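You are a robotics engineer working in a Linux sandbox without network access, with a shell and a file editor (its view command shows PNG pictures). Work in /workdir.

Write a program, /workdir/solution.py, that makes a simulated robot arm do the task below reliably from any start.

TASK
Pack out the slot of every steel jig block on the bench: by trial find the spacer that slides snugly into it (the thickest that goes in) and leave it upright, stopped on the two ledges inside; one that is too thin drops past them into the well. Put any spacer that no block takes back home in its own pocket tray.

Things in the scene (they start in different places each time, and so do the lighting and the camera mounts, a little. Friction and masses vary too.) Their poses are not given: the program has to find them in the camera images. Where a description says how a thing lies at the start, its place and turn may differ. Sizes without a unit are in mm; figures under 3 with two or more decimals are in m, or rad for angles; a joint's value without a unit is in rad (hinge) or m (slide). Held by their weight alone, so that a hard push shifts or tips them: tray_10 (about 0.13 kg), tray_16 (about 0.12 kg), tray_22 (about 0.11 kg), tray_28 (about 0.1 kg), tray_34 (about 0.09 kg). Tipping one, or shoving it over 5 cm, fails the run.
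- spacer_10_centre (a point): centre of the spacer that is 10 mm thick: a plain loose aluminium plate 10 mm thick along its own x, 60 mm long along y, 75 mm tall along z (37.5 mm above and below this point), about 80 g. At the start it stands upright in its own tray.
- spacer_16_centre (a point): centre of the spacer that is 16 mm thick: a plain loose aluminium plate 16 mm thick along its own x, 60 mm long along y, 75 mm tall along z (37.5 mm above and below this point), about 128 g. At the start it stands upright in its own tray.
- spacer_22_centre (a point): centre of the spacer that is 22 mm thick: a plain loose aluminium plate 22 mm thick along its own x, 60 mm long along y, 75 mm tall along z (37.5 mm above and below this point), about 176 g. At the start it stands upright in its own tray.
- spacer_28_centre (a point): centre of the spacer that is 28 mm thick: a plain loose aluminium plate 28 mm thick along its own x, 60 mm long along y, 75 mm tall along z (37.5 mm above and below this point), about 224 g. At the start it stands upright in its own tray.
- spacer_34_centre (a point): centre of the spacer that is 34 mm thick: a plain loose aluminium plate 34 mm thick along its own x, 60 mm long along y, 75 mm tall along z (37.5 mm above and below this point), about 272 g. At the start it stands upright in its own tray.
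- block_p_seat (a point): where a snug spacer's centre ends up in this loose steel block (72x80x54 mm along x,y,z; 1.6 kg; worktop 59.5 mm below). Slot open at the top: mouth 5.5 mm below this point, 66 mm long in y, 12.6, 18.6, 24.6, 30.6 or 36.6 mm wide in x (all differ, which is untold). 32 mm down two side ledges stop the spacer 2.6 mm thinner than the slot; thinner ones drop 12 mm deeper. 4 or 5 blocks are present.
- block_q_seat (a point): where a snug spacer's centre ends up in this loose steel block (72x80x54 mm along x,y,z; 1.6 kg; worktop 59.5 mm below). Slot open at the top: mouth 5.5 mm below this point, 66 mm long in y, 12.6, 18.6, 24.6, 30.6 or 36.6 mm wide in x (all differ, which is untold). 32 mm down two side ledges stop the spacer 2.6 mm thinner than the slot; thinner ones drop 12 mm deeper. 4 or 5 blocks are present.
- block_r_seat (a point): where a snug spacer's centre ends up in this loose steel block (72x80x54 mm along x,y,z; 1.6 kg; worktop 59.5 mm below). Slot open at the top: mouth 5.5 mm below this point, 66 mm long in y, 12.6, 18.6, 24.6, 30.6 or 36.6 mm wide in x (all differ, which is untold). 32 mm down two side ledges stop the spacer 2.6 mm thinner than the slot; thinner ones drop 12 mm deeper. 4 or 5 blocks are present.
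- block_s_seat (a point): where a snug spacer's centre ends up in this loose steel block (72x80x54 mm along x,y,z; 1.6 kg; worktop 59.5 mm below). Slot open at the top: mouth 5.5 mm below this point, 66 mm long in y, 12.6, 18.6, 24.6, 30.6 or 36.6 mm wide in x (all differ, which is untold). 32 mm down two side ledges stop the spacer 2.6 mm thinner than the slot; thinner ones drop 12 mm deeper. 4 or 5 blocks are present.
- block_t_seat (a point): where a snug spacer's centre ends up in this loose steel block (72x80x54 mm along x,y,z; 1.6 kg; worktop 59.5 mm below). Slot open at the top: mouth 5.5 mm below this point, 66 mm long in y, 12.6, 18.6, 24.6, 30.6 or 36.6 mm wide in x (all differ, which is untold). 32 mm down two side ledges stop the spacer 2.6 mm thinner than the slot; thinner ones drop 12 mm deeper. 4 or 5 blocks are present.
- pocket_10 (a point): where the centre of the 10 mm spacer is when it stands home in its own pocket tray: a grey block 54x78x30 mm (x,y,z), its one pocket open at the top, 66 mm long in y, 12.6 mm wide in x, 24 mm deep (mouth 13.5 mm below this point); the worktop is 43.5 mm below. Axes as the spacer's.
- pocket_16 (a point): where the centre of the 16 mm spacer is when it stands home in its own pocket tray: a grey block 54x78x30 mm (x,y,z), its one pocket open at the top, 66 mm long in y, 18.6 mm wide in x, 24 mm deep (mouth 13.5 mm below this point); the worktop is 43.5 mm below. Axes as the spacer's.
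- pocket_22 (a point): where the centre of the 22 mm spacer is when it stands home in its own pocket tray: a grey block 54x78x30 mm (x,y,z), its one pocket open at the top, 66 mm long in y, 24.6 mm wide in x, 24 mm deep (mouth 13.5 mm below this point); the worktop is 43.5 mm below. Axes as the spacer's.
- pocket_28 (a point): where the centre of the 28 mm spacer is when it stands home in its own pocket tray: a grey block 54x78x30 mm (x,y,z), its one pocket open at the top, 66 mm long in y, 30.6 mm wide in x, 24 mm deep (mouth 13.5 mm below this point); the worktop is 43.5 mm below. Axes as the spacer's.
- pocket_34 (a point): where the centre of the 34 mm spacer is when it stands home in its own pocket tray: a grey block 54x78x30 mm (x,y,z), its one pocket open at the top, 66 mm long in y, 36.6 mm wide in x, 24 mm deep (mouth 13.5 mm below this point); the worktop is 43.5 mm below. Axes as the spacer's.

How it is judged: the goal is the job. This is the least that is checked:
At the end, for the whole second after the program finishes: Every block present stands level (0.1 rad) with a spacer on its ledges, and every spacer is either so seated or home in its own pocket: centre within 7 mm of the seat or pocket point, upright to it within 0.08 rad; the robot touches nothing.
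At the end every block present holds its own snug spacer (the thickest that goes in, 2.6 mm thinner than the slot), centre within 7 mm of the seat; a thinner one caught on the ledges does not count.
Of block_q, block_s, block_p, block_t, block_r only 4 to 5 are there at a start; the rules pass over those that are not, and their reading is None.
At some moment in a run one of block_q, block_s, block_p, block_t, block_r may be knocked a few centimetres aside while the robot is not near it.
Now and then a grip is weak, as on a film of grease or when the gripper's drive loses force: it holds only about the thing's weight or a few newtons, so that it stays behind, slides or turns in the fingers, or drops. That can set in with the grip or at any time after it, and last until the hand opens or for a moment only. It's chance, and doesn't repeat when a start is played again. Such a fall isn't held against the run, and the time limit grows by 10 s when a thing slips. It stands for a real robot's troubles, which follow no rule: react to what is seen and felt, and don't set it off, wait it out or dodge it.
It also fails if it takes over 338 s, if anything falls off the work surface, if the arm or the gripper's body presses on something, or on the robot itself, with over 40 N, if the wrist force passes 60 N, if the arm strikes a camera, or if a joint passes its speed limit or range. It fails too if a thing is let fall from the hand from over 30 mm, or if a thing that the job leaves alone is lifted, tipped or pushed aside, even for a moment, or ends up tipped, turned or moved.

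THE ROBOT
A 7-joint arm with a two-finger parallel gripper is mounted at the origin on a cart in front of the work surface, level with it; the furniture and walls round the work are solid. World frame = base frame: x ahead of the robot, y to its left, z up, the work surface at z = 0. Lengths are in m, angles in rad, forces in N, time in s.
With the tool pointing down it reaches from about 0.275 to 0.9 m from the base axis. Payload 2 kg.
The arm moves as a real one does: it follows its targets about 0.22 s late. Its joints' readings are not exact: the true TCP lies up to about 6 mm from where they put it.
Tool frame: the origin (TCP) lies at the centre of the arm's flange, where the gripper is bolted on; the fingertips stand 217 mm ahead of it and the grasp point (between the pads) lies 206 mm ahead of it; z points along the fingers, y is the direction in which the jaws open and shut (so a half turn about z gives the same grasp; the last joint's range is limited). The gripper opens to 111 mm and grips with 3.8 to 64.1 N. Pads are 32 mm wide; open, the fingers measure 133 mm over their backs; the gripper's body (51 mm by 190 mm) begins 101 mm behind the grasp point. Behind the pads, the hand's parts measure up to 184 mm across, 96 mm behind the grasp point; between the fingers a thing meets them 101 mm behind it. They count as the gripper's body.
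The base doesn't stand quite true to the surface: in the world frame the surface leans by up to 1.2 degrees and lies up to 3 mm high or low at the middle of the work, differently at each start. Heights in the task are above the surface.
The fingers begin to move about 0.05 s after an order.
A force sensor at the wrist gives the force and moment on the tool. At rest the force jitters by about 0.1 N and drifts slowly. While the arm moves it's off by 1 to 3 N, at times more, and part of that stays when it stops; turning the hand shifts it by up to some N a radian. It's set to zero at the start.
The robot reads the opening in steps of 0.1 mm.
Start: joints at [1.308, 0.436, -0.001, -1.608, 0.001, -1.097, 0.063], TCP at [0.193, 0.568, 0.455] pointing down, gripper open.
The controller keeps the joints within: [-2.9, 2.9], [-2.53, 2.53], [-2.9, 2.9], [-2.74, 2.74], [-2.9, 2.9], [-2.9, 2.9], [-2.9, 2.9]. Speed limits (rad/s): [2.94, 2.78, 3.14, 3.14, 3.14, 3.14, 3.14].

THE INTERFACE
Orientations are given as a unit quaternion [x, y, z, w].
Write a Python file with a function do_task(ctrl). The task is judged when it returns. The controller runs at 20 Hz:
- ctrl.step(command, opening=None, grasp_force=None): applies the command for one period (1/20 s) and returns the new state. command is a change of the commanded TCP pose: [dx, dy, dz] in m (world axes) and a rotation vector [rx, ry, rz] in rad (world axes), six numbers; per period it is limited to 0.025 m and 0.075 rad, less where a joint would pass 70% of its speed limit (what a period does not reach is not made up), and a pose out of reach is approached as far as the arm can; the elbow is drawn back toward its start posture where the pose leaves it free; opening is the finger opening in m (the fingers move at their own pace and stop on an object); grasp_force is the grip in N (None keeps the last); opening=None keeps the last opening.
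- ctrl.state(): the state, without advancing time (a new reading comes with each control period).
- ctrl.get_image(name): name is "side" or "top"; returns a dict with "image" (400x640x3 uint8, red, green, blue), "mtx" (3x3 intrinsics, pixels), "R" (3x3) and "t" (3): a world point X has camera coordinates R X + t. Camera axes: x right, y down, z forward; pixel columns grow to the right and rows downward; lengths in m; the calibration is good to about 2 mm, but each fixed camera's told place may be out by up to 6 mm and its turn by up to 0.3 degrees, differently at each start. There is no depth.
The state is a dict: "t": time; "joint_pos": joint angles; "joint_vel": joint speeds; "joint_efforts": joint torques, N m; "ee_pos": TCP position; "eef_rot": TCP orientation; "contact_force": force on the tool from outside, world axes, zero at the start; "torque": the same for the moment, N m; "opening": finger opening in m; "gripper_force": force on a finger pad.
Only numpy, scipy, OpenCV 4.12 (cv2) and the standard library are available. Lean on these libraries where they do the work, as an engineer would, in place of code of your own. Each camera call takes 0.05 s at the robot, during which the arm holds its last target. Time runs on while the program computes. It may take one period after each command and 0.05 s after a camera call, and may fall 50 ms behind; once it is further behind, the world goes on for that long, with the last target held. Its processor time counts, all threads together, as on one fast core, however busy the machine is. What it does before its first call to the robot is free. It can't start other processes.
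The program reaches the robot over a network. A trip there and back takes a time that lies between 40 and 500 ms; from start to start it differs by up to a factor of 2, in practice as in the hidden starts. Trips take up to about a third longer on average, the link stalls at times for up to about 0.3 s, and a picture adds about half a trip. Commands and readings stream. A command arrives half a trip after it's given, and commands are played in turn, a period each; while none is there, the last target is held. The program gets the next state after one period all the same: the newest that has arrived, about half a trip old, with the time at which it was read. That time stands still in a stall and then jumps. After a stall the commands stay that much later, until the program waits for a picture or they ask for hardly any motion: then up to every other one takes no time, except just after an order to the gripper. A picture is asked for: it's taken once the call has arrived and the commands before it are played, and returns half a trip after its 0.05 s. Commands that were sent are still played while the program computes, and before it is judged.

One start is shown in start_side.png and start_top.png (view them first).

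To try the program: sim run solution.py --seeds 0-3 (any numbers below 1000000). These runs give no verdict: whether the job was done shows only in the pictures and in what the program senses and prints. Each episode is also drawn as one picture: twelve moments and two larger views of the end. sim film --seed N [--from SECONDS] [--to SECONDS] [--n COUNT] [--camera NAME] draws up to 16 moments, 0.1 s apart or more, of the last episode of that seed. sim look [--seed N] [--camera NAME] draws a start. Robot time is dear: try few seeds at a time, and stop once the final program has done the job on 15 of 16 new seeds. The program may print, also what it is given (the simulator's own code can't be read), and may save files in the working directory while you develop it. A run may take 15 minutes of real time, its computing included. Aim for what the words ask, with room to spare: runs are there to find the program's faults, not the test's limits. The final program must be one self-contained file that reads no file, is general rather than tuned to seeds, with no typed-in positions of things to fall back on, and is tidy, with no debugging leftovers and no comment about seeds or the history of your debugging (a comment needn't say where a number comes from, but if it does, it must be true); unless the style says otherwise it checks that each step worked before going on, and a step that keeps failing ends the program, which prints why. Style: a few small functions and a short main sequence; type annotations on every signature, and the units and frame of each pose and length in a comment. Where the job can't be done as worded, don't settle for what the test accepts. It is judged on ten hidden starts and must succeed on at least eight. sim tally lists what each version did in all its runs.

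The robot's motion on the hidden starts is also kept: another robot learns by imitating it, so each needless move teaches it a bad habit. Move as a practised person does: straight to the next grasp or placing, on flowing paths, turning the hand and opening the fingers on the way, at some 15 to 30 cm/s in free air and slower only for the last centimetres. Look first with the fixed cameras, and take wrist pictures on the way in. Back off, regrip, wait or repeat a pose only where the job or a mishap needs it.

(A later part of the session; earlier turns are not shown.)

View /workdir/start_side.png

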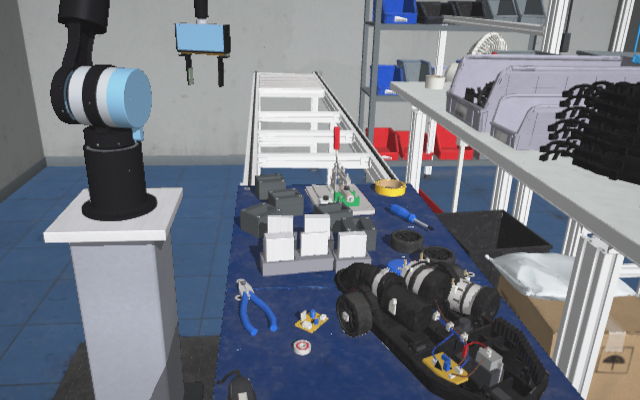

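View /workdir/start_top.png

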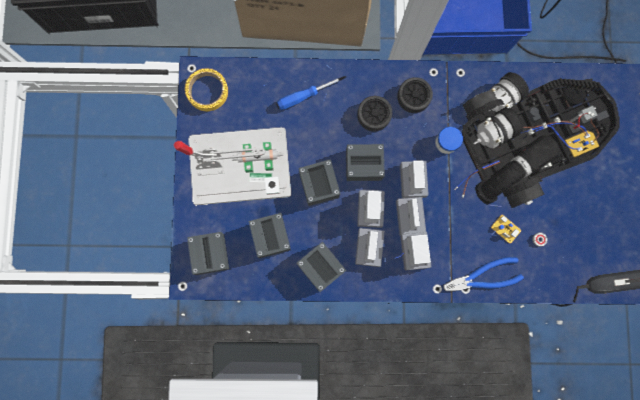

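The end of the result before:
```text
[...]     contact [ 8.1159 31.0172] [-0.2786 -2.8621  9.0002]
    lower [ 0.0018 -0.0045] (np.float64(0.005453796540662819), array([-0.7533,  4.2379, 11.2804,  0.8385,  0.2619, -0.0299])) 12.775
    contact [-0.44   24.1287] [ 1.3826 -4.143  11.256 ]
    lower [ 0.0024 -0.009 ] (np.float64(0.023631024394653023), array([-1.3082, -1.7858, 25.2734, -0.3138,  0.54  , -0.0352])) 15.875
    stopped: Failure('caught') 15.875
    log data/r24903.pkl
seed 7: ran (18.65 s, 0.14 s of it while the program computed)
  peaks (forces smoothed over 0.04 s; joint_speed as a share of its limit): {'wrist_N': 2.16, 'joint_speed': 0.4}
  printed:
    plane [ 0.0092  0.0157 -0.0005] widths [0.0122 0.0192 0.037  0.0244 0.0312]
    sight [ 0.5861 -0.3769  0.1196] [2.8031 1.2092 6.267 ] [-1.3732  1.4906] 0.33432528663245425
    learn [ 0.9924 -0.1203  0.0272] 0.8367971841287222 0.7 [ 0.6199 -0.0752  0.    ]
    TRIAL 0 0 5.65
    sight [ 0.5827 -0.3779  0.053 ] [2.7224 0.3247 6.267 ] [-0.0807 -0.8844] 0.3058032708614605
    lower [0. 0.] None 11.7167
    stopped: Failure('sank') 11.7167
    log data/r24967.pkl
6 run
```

```bash
cd /workdir; cat > t7.py <<'E'
import pickle,sys,numpy as np,cv2
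from scipy.spatial.transform import Rotation
np.set_printoptions(linewidth=200,suppress=True,precision=1)
L=[]
for a in sys.argv[1:]:
    f,t0,t1=a.split(':'); log,pics=pickle.load(open(f'data/{f}.pkl','rb')); print(f)
    for l in log[::2]:
        if float(t0)<l['t']<float(t1):
            R=Rotation.from_quat(l['eef_rot']).as_matrix(); print('  ',round(l['t'],2),(l['ee_pos']+.206*R[:,2])*1e3,l['contact_force'],l['torque']*10,round(l['opening']*1e3,1),round(l['gripper_force'],1))
    t=[p for p in pics if p[0]=='top'][-1][1]['image'];s=[p for p in pics if p[0]=='side'][-1][1]['image']
    L.append(np.vstack([cv2.resize(t[100:310,170:460],(464,336),interpolation=cv2.INTER_CUBIC),cv2.resize(s[150:300,225:405],(464,386),interpolation=cv2.INTER_CUBIC)]))
cv2.imwrite('z1.png',np.hstack(L)[...,::-1])
E
python3 t7.py r24695:27:29 r24677:37.5:39.5 r24574:27.3:29.2 r24967:6:12 ; python3 - <<'E'
import cv2;cv2.imwrite('/workdir/z2.png',cv2.imread('/workdir/z1.png'))
E
python3 t7.py r24903:9:16 r24695:5:9.6
```

View /workdir/z2.png

```text
r24695
   27.01 [ 412.6 -380.8  107.5] [-1.4 -0.1 -0.2] [-0.4  0.8 -0. ] 34.0 0.0
   27.12 [ 412.8 -383.7   88.9] [-0.5 -0.3 -0.9] [-0.3  0.1 -0.1] 34.0 0.0
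   27.22 [ 412.4 -383.2   72.6] [ 0.4 -0.1 -1.4] [ 0.   0.1 -0. ] 34.0 0.0
   27.3 [ 412.2 -383.1   62.8] [-0.2 -0.1 -0.7] [-0.1  0.2  0. ] 34.0 0.0
   27.42 [ 412.6 -383.1   55.6] [-0.6 -0.3 -0.4] [-0.1  0.1 -0. ] 34.0 0.0
   27.52 [ 413.4 -383.5   53.7] [-0.  -0.2 -0.2] [ 0.  0. -0.] 34.0 0.0
   27.89 [ 412.7 -384.9   53. ] [-0.1 -0.2  0.8] [-0.2 -0.5 -0.1] 10.0 9.0
   27.99 [ 412.2 -385.    52.5] [0.2 0.4 0.4] [ 1.2 -0.3  0.1] 10.0 3.8
   28.08 [ 411.9 -385.1   52.1] [ 0.1 -0.   0.1] [ 0.2 -0.4  0.1] 10.0 3.8
   28.19 [ 411.3 -384.4   52.5] [-0.2 -0.4 -0.8] [-0.5 -0.1 -0. ] 10.0 3.8
   28.28 [ 410.6 -383.6   56.4] [-0.3 -0.6 -1.2] [-0.4  0.1  0. ] 10.0 3.8
   28.36 [ 410.8 -383.6   64.2] [-0.2 -0.4 -0.6] [ 0.2  0.2 -0.1] 10.0 3.8
   28.49 [ 412.  -384.4   86.7] [-0.2  0.6 -0.1] [-0.1  0.1 -0.1] 6.3 0.0
   28.59 [ 413.2 -385.3  103.5] [ 0.2 -0.5 -0.1] [-0.1 -0.1 -0.1] 0.7 0.0
   28.68 [ 412.8 -384.7  116.4] [ 0.7 -0.1 -0.6] [0.  0.2 0. ] 0.4 0.0
   28.79 [ 412.8 -384.4  133.9] [0.1 0.3 0.6] [0.  0.3 0. ] 0.4 0.0
   28.89 [ 413.5 -384.6  148.2] [-0.3  0.1 -0.4] [-0.1 -0.  -0. ] 0.4 0.0
   28.98 [ 412.9 -383.9  160.4] [ 0.2 -0.  -0. ] [ 0.1  0.2 -0.1] 0.4 0.0
r24677
   37.53 [ 426.7 -250.9  122.3] [-0.2 -0.2  0.6] [ 0.   0.8 -0. ] 40.0 0.0
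   37.63 [ 409.5 -259.2  118.1] [-0.2 -0.8  0.8] [-0.3  1.1 -0. ] 40.0 0.0
   37.73 [ 399.3 -264.2  107.9] [ 0.1 -0.4  0.6] [ 0.   0.8 -0.1] 40.0 0.0
   37.83 [ 393.9 -266.7   92.8] [-0.1 -0.9  0.2] [-0.2  0.7 -0. ] 40.0 0.0
   37.93 [ 391.4 -266.9   76.5] [ 0.3  0.4 -0.9] [ 0.1  0.3 -0. ] 40.0 0.0
   38.03 [ 390.1 -266.5   63.1] [ 0.3 -0.4 -0.4] [0.1 0.4 0.1] 40.0 0.0
   38.13 [ 389.9 -266.1   54.9] [ 0.2 -0.2 -1. ] [0.2 0.2 0. ] 40.0 0.0
   38.23 [ 390.3 -266.    51.5] [ 0.1 -0.6 -0.4] [ 0.1  0.3 -0.1] 39.5 0.0
   38.54 [ 391.1 -266.1   50.2] [-0.5 -0.5  0.8] [ 0.9  1.4 -0.1] 16.0 5.9
   38.64 [ 391.2 -266.2   49.7] [ 0.2 -0.4  0.4] [ 0.5  0.1 -0.1] 16.0 4.8
   38.74 [ 391.1 -266.1   49.3] [ 0.4 -0.6 -0.3] [-0.6 -0.4 -0. ] 16.0 4.7
   38.84 [ 389.9 -265.5   50. ] [ 0.1 -0.6 -1.3] [-0.2  0.  -0.1] 16.0 4.7
   38.94 [ 388.7 -264.7   55.7] [-0.7 -0.3 -1.6] [-0.2  0.3 -0. ] 16.0 4.7
   39.04 [ 389.2 -265.    68.7] [-0.3 -0.4 -1.1] [ 0.8  0.4 -0. ] 16.0 4.7
   39.14 [ 390.3 -265.5   86.5] [ 0.9 -0.9 -0.3] [0.2 0.1 0. ] 9.4 0.0
   39.24 [ 390.9 -265.7  105.9] [ 0.9 -0.1 -0.3] [ 0.1  0.2 -0. ] 1.2 0.0
   39.33 [ 391.5 -265.9  123.1] [ 0.4 -0.3  0.3] [ 0.   0.2 -0. ] 0.4 0.0
   39.44 [ 391.6 -265.7  138.6] [ 0.4 -0.7 -0.4] [0.2 0.2 0.1] 0.4 0.0
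r24574
   27.37 [ 446.7 -377.2   94.5] [ 0.4  1.1 -0.5] [-0.  -0.2 -0. ] 52.0 0.0
   27.47 [ 446.7 -377.2   79.1] [ 0.1  0.6 -1.2] [ 0.3 -0.3 -0.1] 52.0 0.0
   27.57 [ 446.4 -377.4   68.4] [-0.1  0.6 -0.2] [ 0.3 -0.2  0.1] 52.0 0.0
   27.68 [ 446.4 -378.2   62.7] [-0.1  0.4 -0.3] [ 0.2 -0.1 -0. ] 52.0 0.0
   27.76 [ 446.6 -378.8   61.2] [-0.   0.3 -0.3] [ 0.2 -0.1 -0. ] 52.0 0.0
   27.87 [ 446.8 -379.4   60.8] [0.1 0.4 0.3] [ 0.2 -0.1 -0. ] 45.7 0.0
   28.2 [ 446.8 -379.6   60. ] [0.1 0.4 0.1] [-0.4 -0.4  0. ] 27.9 7.3
   28.32 [ 446.6 -379.6   59.7] [0.5 0.4 0.6] [ 0.3 -0.7  0.2] 27.9 7.1
   28.41 [ 446.6 -379.6   59.6] [0.6 0.7 0.5] [ 0.7 -0.9  0.2] 27.9 7.1
   28.52 [ 445.5 -378.9   60.5] [ 0.2  0.1 -1.3] [-0.8 -0.3 -0.1] 27.9 7.1
   28.62 [ 444.6 -378.3   65.3] [-0.3  0.6 -1.6] [-0.7  0.  -0. ] 27.9 7.1
   28.71 [ 444.8 -378.4   75.6] [ 0.   0.5 -1.2] [ 0.9 -0.1  0. ] 27.9 7.1
   28.79 [ 445.6 -378.9   89.4] [ 0.4  0.7 -1.6] [ 0.8 -0.1 -0. ] 27.9 7.1
   28.92 [ 446.6 -379.7  113.7] [ 0.5  1.2 -0. ] [ 0.2 -0.1  0. ] 2.8 0.0
   29.02 [ 446.8 -379.8  133.3] [0.  0.8 0.3] [ 0.1 -0.1 -0.1] 0.4 0.0
   29.12 [ 447.2 -378.8  151.7] [0.1 0.7 0.3] [ 0.3 -0.2 -0.1] 0.4 0.0
r24967
   6.01 [ 586.8 -377.3  115.8] [ 0.1 -0.3  1.6] [-0.1 -0.  -0. ] 34.0 0.0
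   6.11 [ 586.3 -377.7  104.2] [ 0.1 -0.8  0.7] [-0.1 -0.   0. ] 34.0 0.0
   6.21 [ 584.  -377.7   86.3] [-0.2 -0.  -0.1] [-0.1  0.1  0.1] 34.0 0.0
   6.31 [ 582.1 -377.5   69.5] [-0.4 -0.4 -0.5] [-0.   0.3 -0.1] 34.0 0.0
   6.41 [ 581.4 -377.5   58.5] [-0.  -0.7 -0.9] [-0.2  0.1 -0. ] 34.0 0.0
   6.51 [ 581.8 -377.6   54.5] [-0.3 -0.3 -0.3] [-0.1  0.1 -0.1] 34.0 0.0
   6.6 [ 582.4 -377.9   53.5] [ 0.1 -0.6  0.4] [-0.1  0.  -0.1] 20.3 0.0
   6.92 [ 582.7 -377.9   53.1] [ 0.2 -0.2 -0.5] [-0.1  0.1 -0. ] 10.0 12.0
   6.98 [ 582.7 -378.    53.1] [ 0.1 -0.4 -0.4] [-0.1  0.1 -0.1] 10.0 12.0
   7.11 [ 582.6 -378.    53.2] [ 0.1 -0.4 -0.8] [-0.1  0.  -0. ] 10.0 12.0
   7.21 [ 582.7 -377.8   55. ] [ 0.1 -0.5 -1.2] [-0.1 -0.   0. ] 10.0 12.0
   7.32 [ 581.4 -377.2   61.9] [-0.1 -0.2 -1.6] [-0.9  0.4 -0. ] 10.0 12.0
   7.42 [ 581.5 -377.4   75. ] [-0.5 -0.5 -1.8] [-0.1  0.1 -0. ] 10.0 12.0
   7.5 [ 582.4 -377.8   89.9] [-0.5 -0.3 -1.3] [-0.1  0.1 -0. ] 10.0 12.0
   7.62 [ 583.2 -378.2  113. ] [ 0.4  0.1 -0.7] [-0.   0.1 -0.1] 10.0 12.0
   7.72 [ 583.4 -378.2  132. ] [ 0.2 -0.4 -1.2] [-0.1  0.3  0. ] 10.0 12.0
   7.81 [ 583.7 -377.9  148.2] [ 0.3 -0.1  0. ] [-0.   0.   0.1] 10.0 12.0
   7.91 [ 584.9 -376.   161.9] [-0.3 -0.3 -0.2] [-0.4  0.3  0.1] 10.0 12.0
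   8.01 [ 587.1 -371.4  170.5] [-0.7 -1.2  0.1] [-0.5  0.3  0. ] 10.0 12.0
   8.12 [ 590.8 -363.1  174.6] [-0.7 -0.3 -1.1] [-0.2  0.5 -0. ] 10.0 12.0
   8.22 [ 595.3 -353.8  176.7] [ 0.2 -0.2 -0.6] [-0.2  0.2 -0. ] 10.0 12.0
   8.32 [ 600.  -344.2  177.4] [-0.7 -0.3 -1.3] [-0.1  0.2 -0.1] 10.0 12.0
   8.41 [ 604.2 -335.3  177.4] [-0.9  0.1 -1. ] [-0.1  0.2  0. ] 10.0 12.0
   8.52 [ 609.2 -325.   177.3] [-0.6 -0.  -0.6] [-0.1  0.3 -0.1] 10.0 12.0
   8.61 [ 613.4 -316.3  177.3] [-0.4 -0.2 -0.5] [-0.2  0.3 -0. ] 10.0 12.0
   8.72 [ 618.5 -306.   177.4] [-0.1 -0.8 -1.6] [-0.1  0.2 -0.1] 10.0 12.0
   8.82 [ 623.1 -296.5  177.3] [-0.6 -0.3 -0.4] [ 0.   0.3 -0.1] 10.0 12.0
   8.92 [ 627.7 -287.1  176.9] [-0.2 -0.9 -0.7] [ 0.   0.2 -0.1] 10.0 12.0
   9.02 [ 631.7 -278.4  174.6] [-0.8  0.5 -0.5] [ 0.5  0.8 -0.1] 10.0 12.0
   9.12 [ 636.1 -272.5  168.1] [ 0.3 -0.2 -0.7] [ 0.4 -0.2 -0.1] 10.0 12.0
   9.22 [ 637.4 -270.   155.8] [-0.1 -0.7 -1.2] [-0.2  0.3 -0.2] 10.0 12.0
   9.32 [ 637.9 -267.8  140.1] [-0.1 -0.5 -0.8] [ 0.   0.2 -0.1] 10.0 12.0
   9.38 [ 637.6 -266.8  129.4] [-0.4  0.2 -1. ] [ 0.1  0.2 -0.1] 10.0 12.0
   9.49 [ 636.5 -266.9  116.1] [-0.8 -0.4 -1.3] [-0.1  0.3 -0. ] 10.0 12.0
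   9.62 [ 636.2 -267.4  109.2] [-0.6  0.1 -1. ] [-0.1  0.3  0. ] 10.0 12.0
   9.71 [ 636.6 -267.6  106.9] [-0.5 -0.3 -0.6] [-0.2  0.1 -0. ] 10.0 12.0
   9.82 [ 636.7 -267.2  104.4] [-0.5 -0.6 -0.8] [-0.1  0.2 -0. ] 10.0 12.0
   9.91 [ 636.6 -267.   102.9] [-0.3 -0.4 -0.8] [-0.1  0.3 -0.1] 10.0 12.0
   10.02 [ 636.7 -266.9  102.4] [-0.4 -0.2 -0.7] [-0.1  0.3 -0.1] 10.0 12.0
   10.11 [ 636.8 -267.   102.1] [-0.4 -0.2 -0.6] [-0.2  0.2 -0. ] 10.0 12.0
   10.21 [ 636.9 -267.   101.3] [-0.6 -0.3 -0.9] [-0.1  0.2 -0.1] 10.0 12.0
   10.32 [ 636.7 -266.9   99.9] [-0.6 -0.3 -1. ] [-0.2  0.2 -0.1] 10.0 12.0
   10.42 [ 636.7 -266.9   99.1] [-0.6 -0.3 -0.7] [-0.1  0.3 -0.1] 10.0 12.0
   10.51 [ 636.8 -266.9   98.4] [-0.6 -0.3 -0.6] [-0.1  0.2 -0.1] 10.0 12.0
   10.61 [ 637.2 -267.    96.8] [-0.4 -0.4 -0.1] [-0.1  0.1 -0. ] 10.0 12.0
   10.72 [ 637.3 -267.1   92.1] [-1.8 -0.2  0. ] [-0.3  2.3 -0.3] 10.0 12.0
   10.81 [ 637.3 -266.9   85. ] [-1.2 -0.3 -0.5] [-0.2  0.6 -0.2] 10.0 12.0
   10.89 [ 637.1 -266.5   78.1] [-0.7 -0.1 -1. ] [-0.1  0.1 -0.1] 10.0 12.0
   10.99 [ 636.6 -266.2   72.2] [-0.  -0.  -1.4] [-0.1  0.3 -0. ] 10.0 12.0
   11.11 [ 636.7 -266.5   69.8] [-0.7 -0.3  1. ] [ 0.1  1.2 -0.1] 10.0 12.0
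   11.22 [ 636.9 -266.6   68.8] [-1.  -0.6  1.2] [-0.2  1.1 -0.1] 10.0 12.0
   11.31 [ 636.9 -266.5   68.1] [-0.8 -0.7  1.3] [-0.5  1.2 -0.1] 10.0 12.0
   11.37 [ 636.9 -266.5   67.8] [-0.8 -0.6  1.1] [-0.4  1.5 -0.1] 10.0 12.0
   11.37 [ 636.9 -266.5   67.8] [-0.8 -0.6  1.1] [-0.4  1.5 -0.1] 10.0 12.0
   11.37 [ 636.9 -266.5   67.8] [-0.8 -0.6  1.1] [-0.4  1.5 -0.1] 10.0 12.0
   11.72 [ 637.1 -266.4   65.3] [-0.6 -0.7  1.3] [-0.1  1.2 -0. ] 10.0 12.0
   11.79 [ 637.1 -266.4   65.1] [-0.6 -0.6  1.1] [ 0.1  1.3 -0.1] 10.0 12.0
   11.91 [ 637.1 -266.4   64.6] [-0.8 -0.5  1.3] [-0.5  1.2 -0.1] 10.0 12.0
r24903
   9.03 [ 477.7 -165.5  176.6] [-0.3  0.3 -0.8] [0.6 0.6 0. ] 21.9 12.0
   9.12 [ 472.3 -160.8  170.1] [-1.3  0.1 -1.8] [0. 1. 0.] 21.9 12.0
   9.23 [ 469.  -156.3  155.4] [-0.4 -0.6 -1.6] [ 0.6  0.1 -0. ] 21.9 12.0
   9.32 [ 467.5 -155.   141.2] [ 0.4  0.1 -2.5] [ 0.3  0.1 -0.1] 21.9 12.0
   9.43 [ 466.1 -154.3  126.6] [ 0.1  0.3 -3.1] [ 0.2  0.1 -0. ] 21.9 12.0
   9.53 [ 465.3 -154.2  118.1] [-0.4  0.1 -3. ] [ 0.2  0.  -0.1] 21.9 12.0
   9.63 [ 465.  -154.2  113.1] [-0.2 -0.  -2.5] [ 0.2  0.  -0. ] 21.9 12.0
   9.73 [ 465.4 -154.1  110.9] [-0.6  0.1 -2.3] [ 0.2 -0.1 -0. ] 21.9 12.0
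   9.81 [ 465.3 -154.   109.4] [-0.1  0.  -1.9] [ 0.1 -0.1 -0.1] 21.9 12.0
   9.93 [ 465.1 -154.2  108.5] [-3.6  2.4 21.1] [ 5.6  7.8 -0.2] 21.9 12.0
   10.03 [ 465.1 -154.2  108.5] [-3.3  2.6 22.7] [ 5.9  7.1 -0.2] 21.9 12.0
   10.12 [ 465.1 -154.2  108.5] [-3.7  2.6 22.3] [ 5.7  8.2 -0.2] 21.9 12.0
   10.23 [ 465.2 -154.2  108.7] [-0.7 -0.4  3. ] [-0.8  0.9 -0.1] 21.9 12.0
   10.32 [ 464.3 -153.7  109. ] [-0.5  0.1 -2.2] [ 0.2 -0.1 -0. ] 21.9 12.0
   10.43 [ 463.  -153.4  109.6] [-0.6 -0.  -2.1] [ 0.1  0.1 -0.1] 21.9 12.0
   10.48 [ 462.9 -153.5  109.8] [-0.2  0.2 -1.9] [ 0.1 -0.3 -0.1] 21.9 12.0
   10.62 [ 463.  -153.6  109.4] [-0.2  0.  -1.8] [ 0.1 -0.1 -0. ] 21.9 12.0
   10.73 [ 463.3 -153.6  107.9] [-0.6  1.7  7.2] [ 1.8  0.9 -0.2] 21.9 12.0
   10.82 [ 463.6 -153.4  107.2] [-0.3  1.8  7.3] [ 2.2  0.6 -0.1] 21.9 12.0
   10.93 [ 463.7 -153.5  106.9] [-0.4  1.9  7.7] [ 2.5  0.5 -0.2] 21.9 12.0
   11.03 [ 463.8 -153.5  106.6] [-0.5  2.3  8.3] [ 3.   0.4 -0.2] 21.9 12.0
   11.12 [ 463.9 -153.4  106. ] [-0.1  2.5  8.7] [ 3.9  0.1 -0.2] 21.9 12.0
   11.22 [ 464.  -153.3  105.1] [0.2 3.  9.2] [ 5.  -0.3 -0.1] 21.9 12.0
   11.32 [ 464.1 -153.2  104.6] [0.2 3.3 9.6] [ 5.7 -0.4 -0.1] 21.9 12.0
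   11.43 [ 464.2 -153.1  103.8] [ 0.1  3.9 10.5] [ 6.9  0.1 -0.3] 21.9 12.0
   11.53 [ 464.3 -152.9  102.4] [-0.2  5.1 11.3] [ 9.6  1.1 -0.3] 21.9 12.0
   11.63 [ 464.2 -152.6  101.1] [ 0.3  4.9 10.5] [ 9.4 -0.6 -0.2] 21.9 12.0
   11.71 [ 464.1 -152.8  101.4] [0.9 1.2 1.6] [ 2.5 -1.6  0. ] 21.9 12.0
   11.83 [ 462.2 -152.5  102.9] [-0.3 -0.3 -2.3] [-0.   0.3 -0.1] 21.9 12.0
   11.93 [ 462.6 -151.1  105.2] [-0.1 -0.2 -1.9] [ 0.2 -0.1 -0. ] 21.9 12.0
   12.03 [ 463.4 -149.9  106.6] [-0.3  0.3 -1.7] [ 0.4 -0.1  0.1] 21.9 12.0
   12.13 [ 463.8 -149.3  106.3] [-0.5  0.1 -1.8] [ 0.3  0.2 -0.1] 21.9 12.0
   12.22 [ 464.5 -149.4  104.3] [-0.2  0.  -1.9] [ 0.1 -0.3 -0.2] 21.9 12.0
   12.22 [ 464.5 -149.4  104.3] [-0.2  0.  -1.9] [ 0.1 -0.3 -0.2] 21.9 12.0
   12.43 [ 463.2 -149.2  101. ] [-0.3 -0.1 -1.9] [ 0.1 -0.1 -0.1] 21.9 12.0
   12.53 [ 463.  -149.1  100.9] [-0.2 -0.  -1.6] [ 0.  -0.3 -0.1] 21.9 12.0
   12.62 [ 462.9 -149.   100.8] [ 0.1 -0.1 -0.7] [ 0.  -0.4 -0.1] 21.9 12.0
   12.73 [ 463.  -148.9  100.3] [-1.3  3.3  8.7] [ 6.2  2.7 -0.6] 21.9 12.0
   12.83 [ 464.3 -148.4   98. ] [-0.8  5.6 10. ] [10.6  1.4 -0.4] 21.9 12.0
   12.91 [ 465.  -148.    94.2] [-0.5  6.6 10.2] [13.   1.3 -0.4] 21.9 12.0
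   13.03 [ 465.3 -148.1   85.8] [0.8 4.5 5.8] [ 8.9 -1.4 -0.1] 21.9 12.0
   13.13 [ 464.8 -148.3   78.7] [ 0.5  5.2 19.9] [10.2 -0.6 -0.2] 21.9 12.0
   13.23 [ 464.8 -148.9   76.6] [-0.3  4.3 21.1] [ 9.1 -0.2 -0.9] 21.9 12.0
   13.33 [ 464.8 -148.9   76.6] [ 0.9  3.2 16.1] [ 6.6 -3.2 -0.7] 21.9 12.0
   13.43 [ 464.7 -149.    77.1] [2.  0.5 0.5] [ 1.1 -6.6  0.1] 21.9 12.0
   13.53 [ 462.7 -148.6   78.7] [ 1.6 -0.1 -2.6] [-0.6 -4.7 -0.4] 21.9 12.0
   13.63 [ 462.7 -148.3   82. ] [ 1.   0.  -2.4] [-0.2 -2.7 -0.2] 21.9 12.0
   13.73 [ 462.8 -147.8   85.6] [ 0.7 -0.2 -2.5] [-0.1 -1.8 -0.1] 21.9 12.0
   13.82 [ 462.9 -147.3   88.6] [ 0.4 -0.2 -2. ] [ 0.1 -1.5 -0.1] 21.9 12.0
   13.93 [ 463.  -146.6   91.6] [ 0.2 -0.3 -2.7] [ 0.  -1.5 -0.1] 21.9 12.0
   14.03 [ 463.1 -146.    94.7] [ 0.3 -0.3 -2.3] [ 0.1 -1.6 -0.2] 21.9 12.0
   14.12 [ 463.1 -145.5   97.3] [ 0.2  0.  -2.1] [-0.  -1.5 -0. ] 21.9 12.0
   14.23 [ 463.2 -145.    99.8] [ 0.1  0.  -2.1] [ 0.1 -1.3  0. ] 21.9 12.0
   14.33 [ 463.2 -144.7  101.2] [ 0.2  0.2 -2.1] [ 0.2 -1.4  0. ] 21.9 12.0
   14.43 [ 463.2 -144.6  101.7] [ 0.1  0.1 -2. ] [ 0.1 -1.3 -0.1] 21.9 12.0
   14.53 [ 463.3 -144.6  101.6] [-0.5  0.3 -1.7] [ 0.3  0.2 -0. ] 21.9 12.0
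   14.59 [ 463.8 -144.7  100.7] [-0.1  0.2 -1.7] [ 0.2 -0.2 -0.1] 21.9 12.0
   14.59 [ 463.8 -144.7  100.7] [-0.1  0.2 -1.7] [ 0.2 -0.2 -0.1] 21.9 12.0
   14.82 [ 463.3 -144.6   97.3] [-0.1 -0.1 -2. ] [-0.  -0.9 -0. ] 21.9 12.0
   14.93 [ 463.3 -144.6   97.2] [ 0.  -0.  -1.9] [ 0.  -0.9 -0. ] 21.9 12.0
   15.03 [ 463.3 -144.5   97.2] [ 0.1 -0.  -1.9] [ 0.1 -0.7 -0. ] 21.9 12.0
   15.13 [ 463.2 -144.5   97.1] [ 0.3  0.2 -1.8] [ 0.1 -1.3 -0.1] 21.9 12.0
   15.23 [ 463.2 -144.5   96.8] [ 0.3 -0.1 -1.6] [ 0.1 -1.3 -0. ] 21.9 12.0
   15.32 [ 463.3 -144.5   95.6] [-0.3  0.1 -1.6] [ 0.2 -0.1 -0.1] 21.9 12.0
   15.43 [ 463.2 -144.5   92. ] [ 0.8  0.3 -2.2] [-0.1 -2.7  0. ] 21.9 12.0
   15.53 [ 463.2 -144.5   89.8] [ 0.8 -0.2 -2. ] [-0.1 -3.  -0.1] 21.9 12.0
   15.6 [ 463.2 -144.5   88.8] [ 0.5  0.  -2.1] [-0.  -2.  -0.1] 21.9 12.0
   15.73 [ 463.2 -144.5   84.7] [-0.1  0.5 -1.5] [ 0.3 -0.3  0.1] 21.9 12.0
   15.83 [ 463.4 -145.4   78.6] [-0.4 -4.9  3.6] [-10.2   0.7   0. ] 21.9 12.0
   15.93 [ 463.9 -145.7   73.3] [-1.6 -0.9 22.2] [-2.   3.3 -0.2] 21.9 12.0
r24695
   5.06 [ 435.7 -249.6  120.8] [-0.  -0.1  0.1] [-0.1  0.1 -0. ] 46.0 0.0
   5.16 [ 435.7 -249.6  120.1] [-0.2 -0.3  0.4] [-0.1  0.   0. ] 46.0 0.0
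   5.25 [ 435.9 -249.7  118. ] [ 0.  -0.1  0.7] [-0.   0.1  0. ] 46.0 0.0
   5.37 [ 435.3 -250.3  109.1] [-0.3  0.3  0.4] [-0.   0.  -0.1] 46.0 0.0
   5.45 [ 433.6 -250.6   97.5] [-0.4 -0.5  0.1] [-0.1  0.1  0.1] 46.0 0.0
   5.57 [ 430.9 -250.6   79.4] [-0.8  0.4 -0.1] [-0.1  0.1  0. ] 46.0 0.0
   5.66 [ 429.5 -250.5   67.7] [-0.5 -0.3 -1.1] [-0.   0.2 -0.1] 46.0 0.0
   5.77 [ 429.1 -250.5   59.4] [-0.2 -0.7 -0.1] [-0.2  0.2 -0.1] 46.0 0.0
   5.86 [ 429.5 -250.3   56.5] [-0.4 -0.6 -0.2] [-0.1  0.1 -0.1] 46.0 0.0
   5.96 [ 430.  -250.4   55.5] [-0.4 -0.1  0.1] [-0.2 -0.1 -0.1] 46.0 0.0
   6.31 [ 429.9 -250.2   54.5] [-0.2  0.2 -0.2] [ 0.4  0.4 -0. ] 21.9 12.0
   6.41 [ 429.9 -250.3   54.5] [-0.2 -0.1 -0.6] [0.3 0.1 0. ] 21.9 11.9
   6.5 [ 429.8 -250.5   54.5] [-0.3 -0.2 -1.3] [ 0.1  0.1 -0.1] 21.9 11.9
   6.61 [ 429.8 -250.5   55.9] [-0.  -0.5 -1.9] [-0.4 -0.2 -0.1] 21.9 11.9
   6.7 [ 428.4 -249.7   60.7] [ 0.2 -0.1 -2.8] [-0.3  0.1 -0. ] 21.9 12.0
   6.81 [ 428.7 -249.5   73.6] [ 0.9  0.3 -1.6] [ 0.1  0.2 -0. ] 21.9 12.0
   6.91 [ 429.8 -250.2   91. ] [-0.7 -0.2 -1.1] [-0.1  0.  -0.1] 21.9 12.0
   7.01 [ 430.3 -250.3  110.3] [ 0.2 -0.3 -1.4] [-0.2  0.2 -0.1] 21.9 12.0
   7.11 [ 430.7 -250.1  129.9] [ 0.2 -0.1 -0.8] [-0.3  0.3 -0. ] 21.9 12.0
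   7.21 [ 431.6 -248.5  148.3] [-0.2 -0.6 -0.7] [-0.7  0.4  0.1] 21.9 12.0
   7.31 [ 434.1 -242.9  162.9] [-0.8 -1.6 -0.3] [-1.3  0.9 -0.1] 21.9 12.0
   7.4 [ 439.4 -230.5  170.6] [-1.2 -1.3 -1. ] [-1.2  1.1 -0.1] 21.9 12.0
   7.51 [ 450.2 -208.2  174.1] [ 0.8 -0.6 -1.4] [-0.2 -0.  -0. ] 21.9 12.0
   7.6 [ 458.6 -187.9  173.4] [ 0.3  0.1 -0.2] [0.8 0.2 0. ] 21.9 12.0
   7.71 [ 466.8 -169.7  167.3] [ 0.3  0.6 -0.8] [ 1.2 -0.3  0. ] 21.9 12.0
   7.81 [ 470.1 -161.1  154.8] [-0.6  0.2 -0.6] [ 0.8 -0.3 -0. ] 21.9 12.0
   7.9 [ 470.4 -158.2  140.3] [-1.  -0.8 -1.4] [ 0.1  0.1 -0. ] 21.9 12.0
   8.01 [ 470.2 -156.4  124.7] [-0.1  0.  -1.5] [ 0.1  0.1 -0. ] 21.9 12.0
   8.11 [ 470. -156.  115.] [ 0.4 -0.2 -1.3] [0.  0.2 0. ] 21.9 12.0
   8.2 [ 470.2 -156.3  110.6] [-0.1 -0.3 -1.8] [-0.1  0.2  0.1] 21.9 12.0
   8.31 [ 471.  -156.5  108.6] [-0.2 -0.  -1.6] [-0.1  0.1 -0. ] 21.9 12.0
   8.41 [ 471.4 -156.4  107. ] [ 0.1 -0.2 -1.2] [-0.1  0.1 -0.1] 21.9 12.0
   8.51 [ 471.2 -156.   105.4] [-0.1 -0.4 -1.6] [-0.   0.2 -0. ] 21.9 12.0
   8.61 [ 471.1 -155.8  104.3] [-0.1 -0.4 -1.8] [-0.1  0.2 -0.1] 21.9 12.0
   8.71 [ 471.2 -155.7  103.6] [-0.1 -0.4 -1.6] [-0.1  0.1  0. ] 21.9 12.0
   8.81 [ 471.2 -155.8  102.9] [ 0.1 -0.7 -1.3] [-0.1  0.2  0. ] 21.9 12.0
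   8.9 [ 471.1 -155.8  101.9] [ 0.1 -0.2 -1.4] [-0.1  0.1 -0. ] 21.9 12.0
   8.99 [ 471.  -155.8  100.9] [-0.2 -0.2 -1.3] [-0.   0.2  0.1] 21.9 12.0
   9.11 [ 471.1 -155.8   99.8] [-0.3 -0.2 -1.2] [-0.   0.2 -0. ] 21.9 12.0
   9.21 [ 471.5 -155.9   97.5] [ 0.1 -0.3 -1.4] [-0.1  0.2  0. ] 21.9 12.0
   9.31 [ 471.6 -156.    92.2] [ 0.  -0.2 -1. ] [-0.1  0.1 -0.1] 21.9 12.0
   9.4 [ 471.3 -155.9   85.3] [-0.1 -0.  -1.1] [-0.   0.1 -0.1] 21.9 12.0
   9.51 [ 470.8 -155.5   77.3] [-1.   1.1 17.7] [ 2.7 -1.6 -0.1] 21.9 12.0
```

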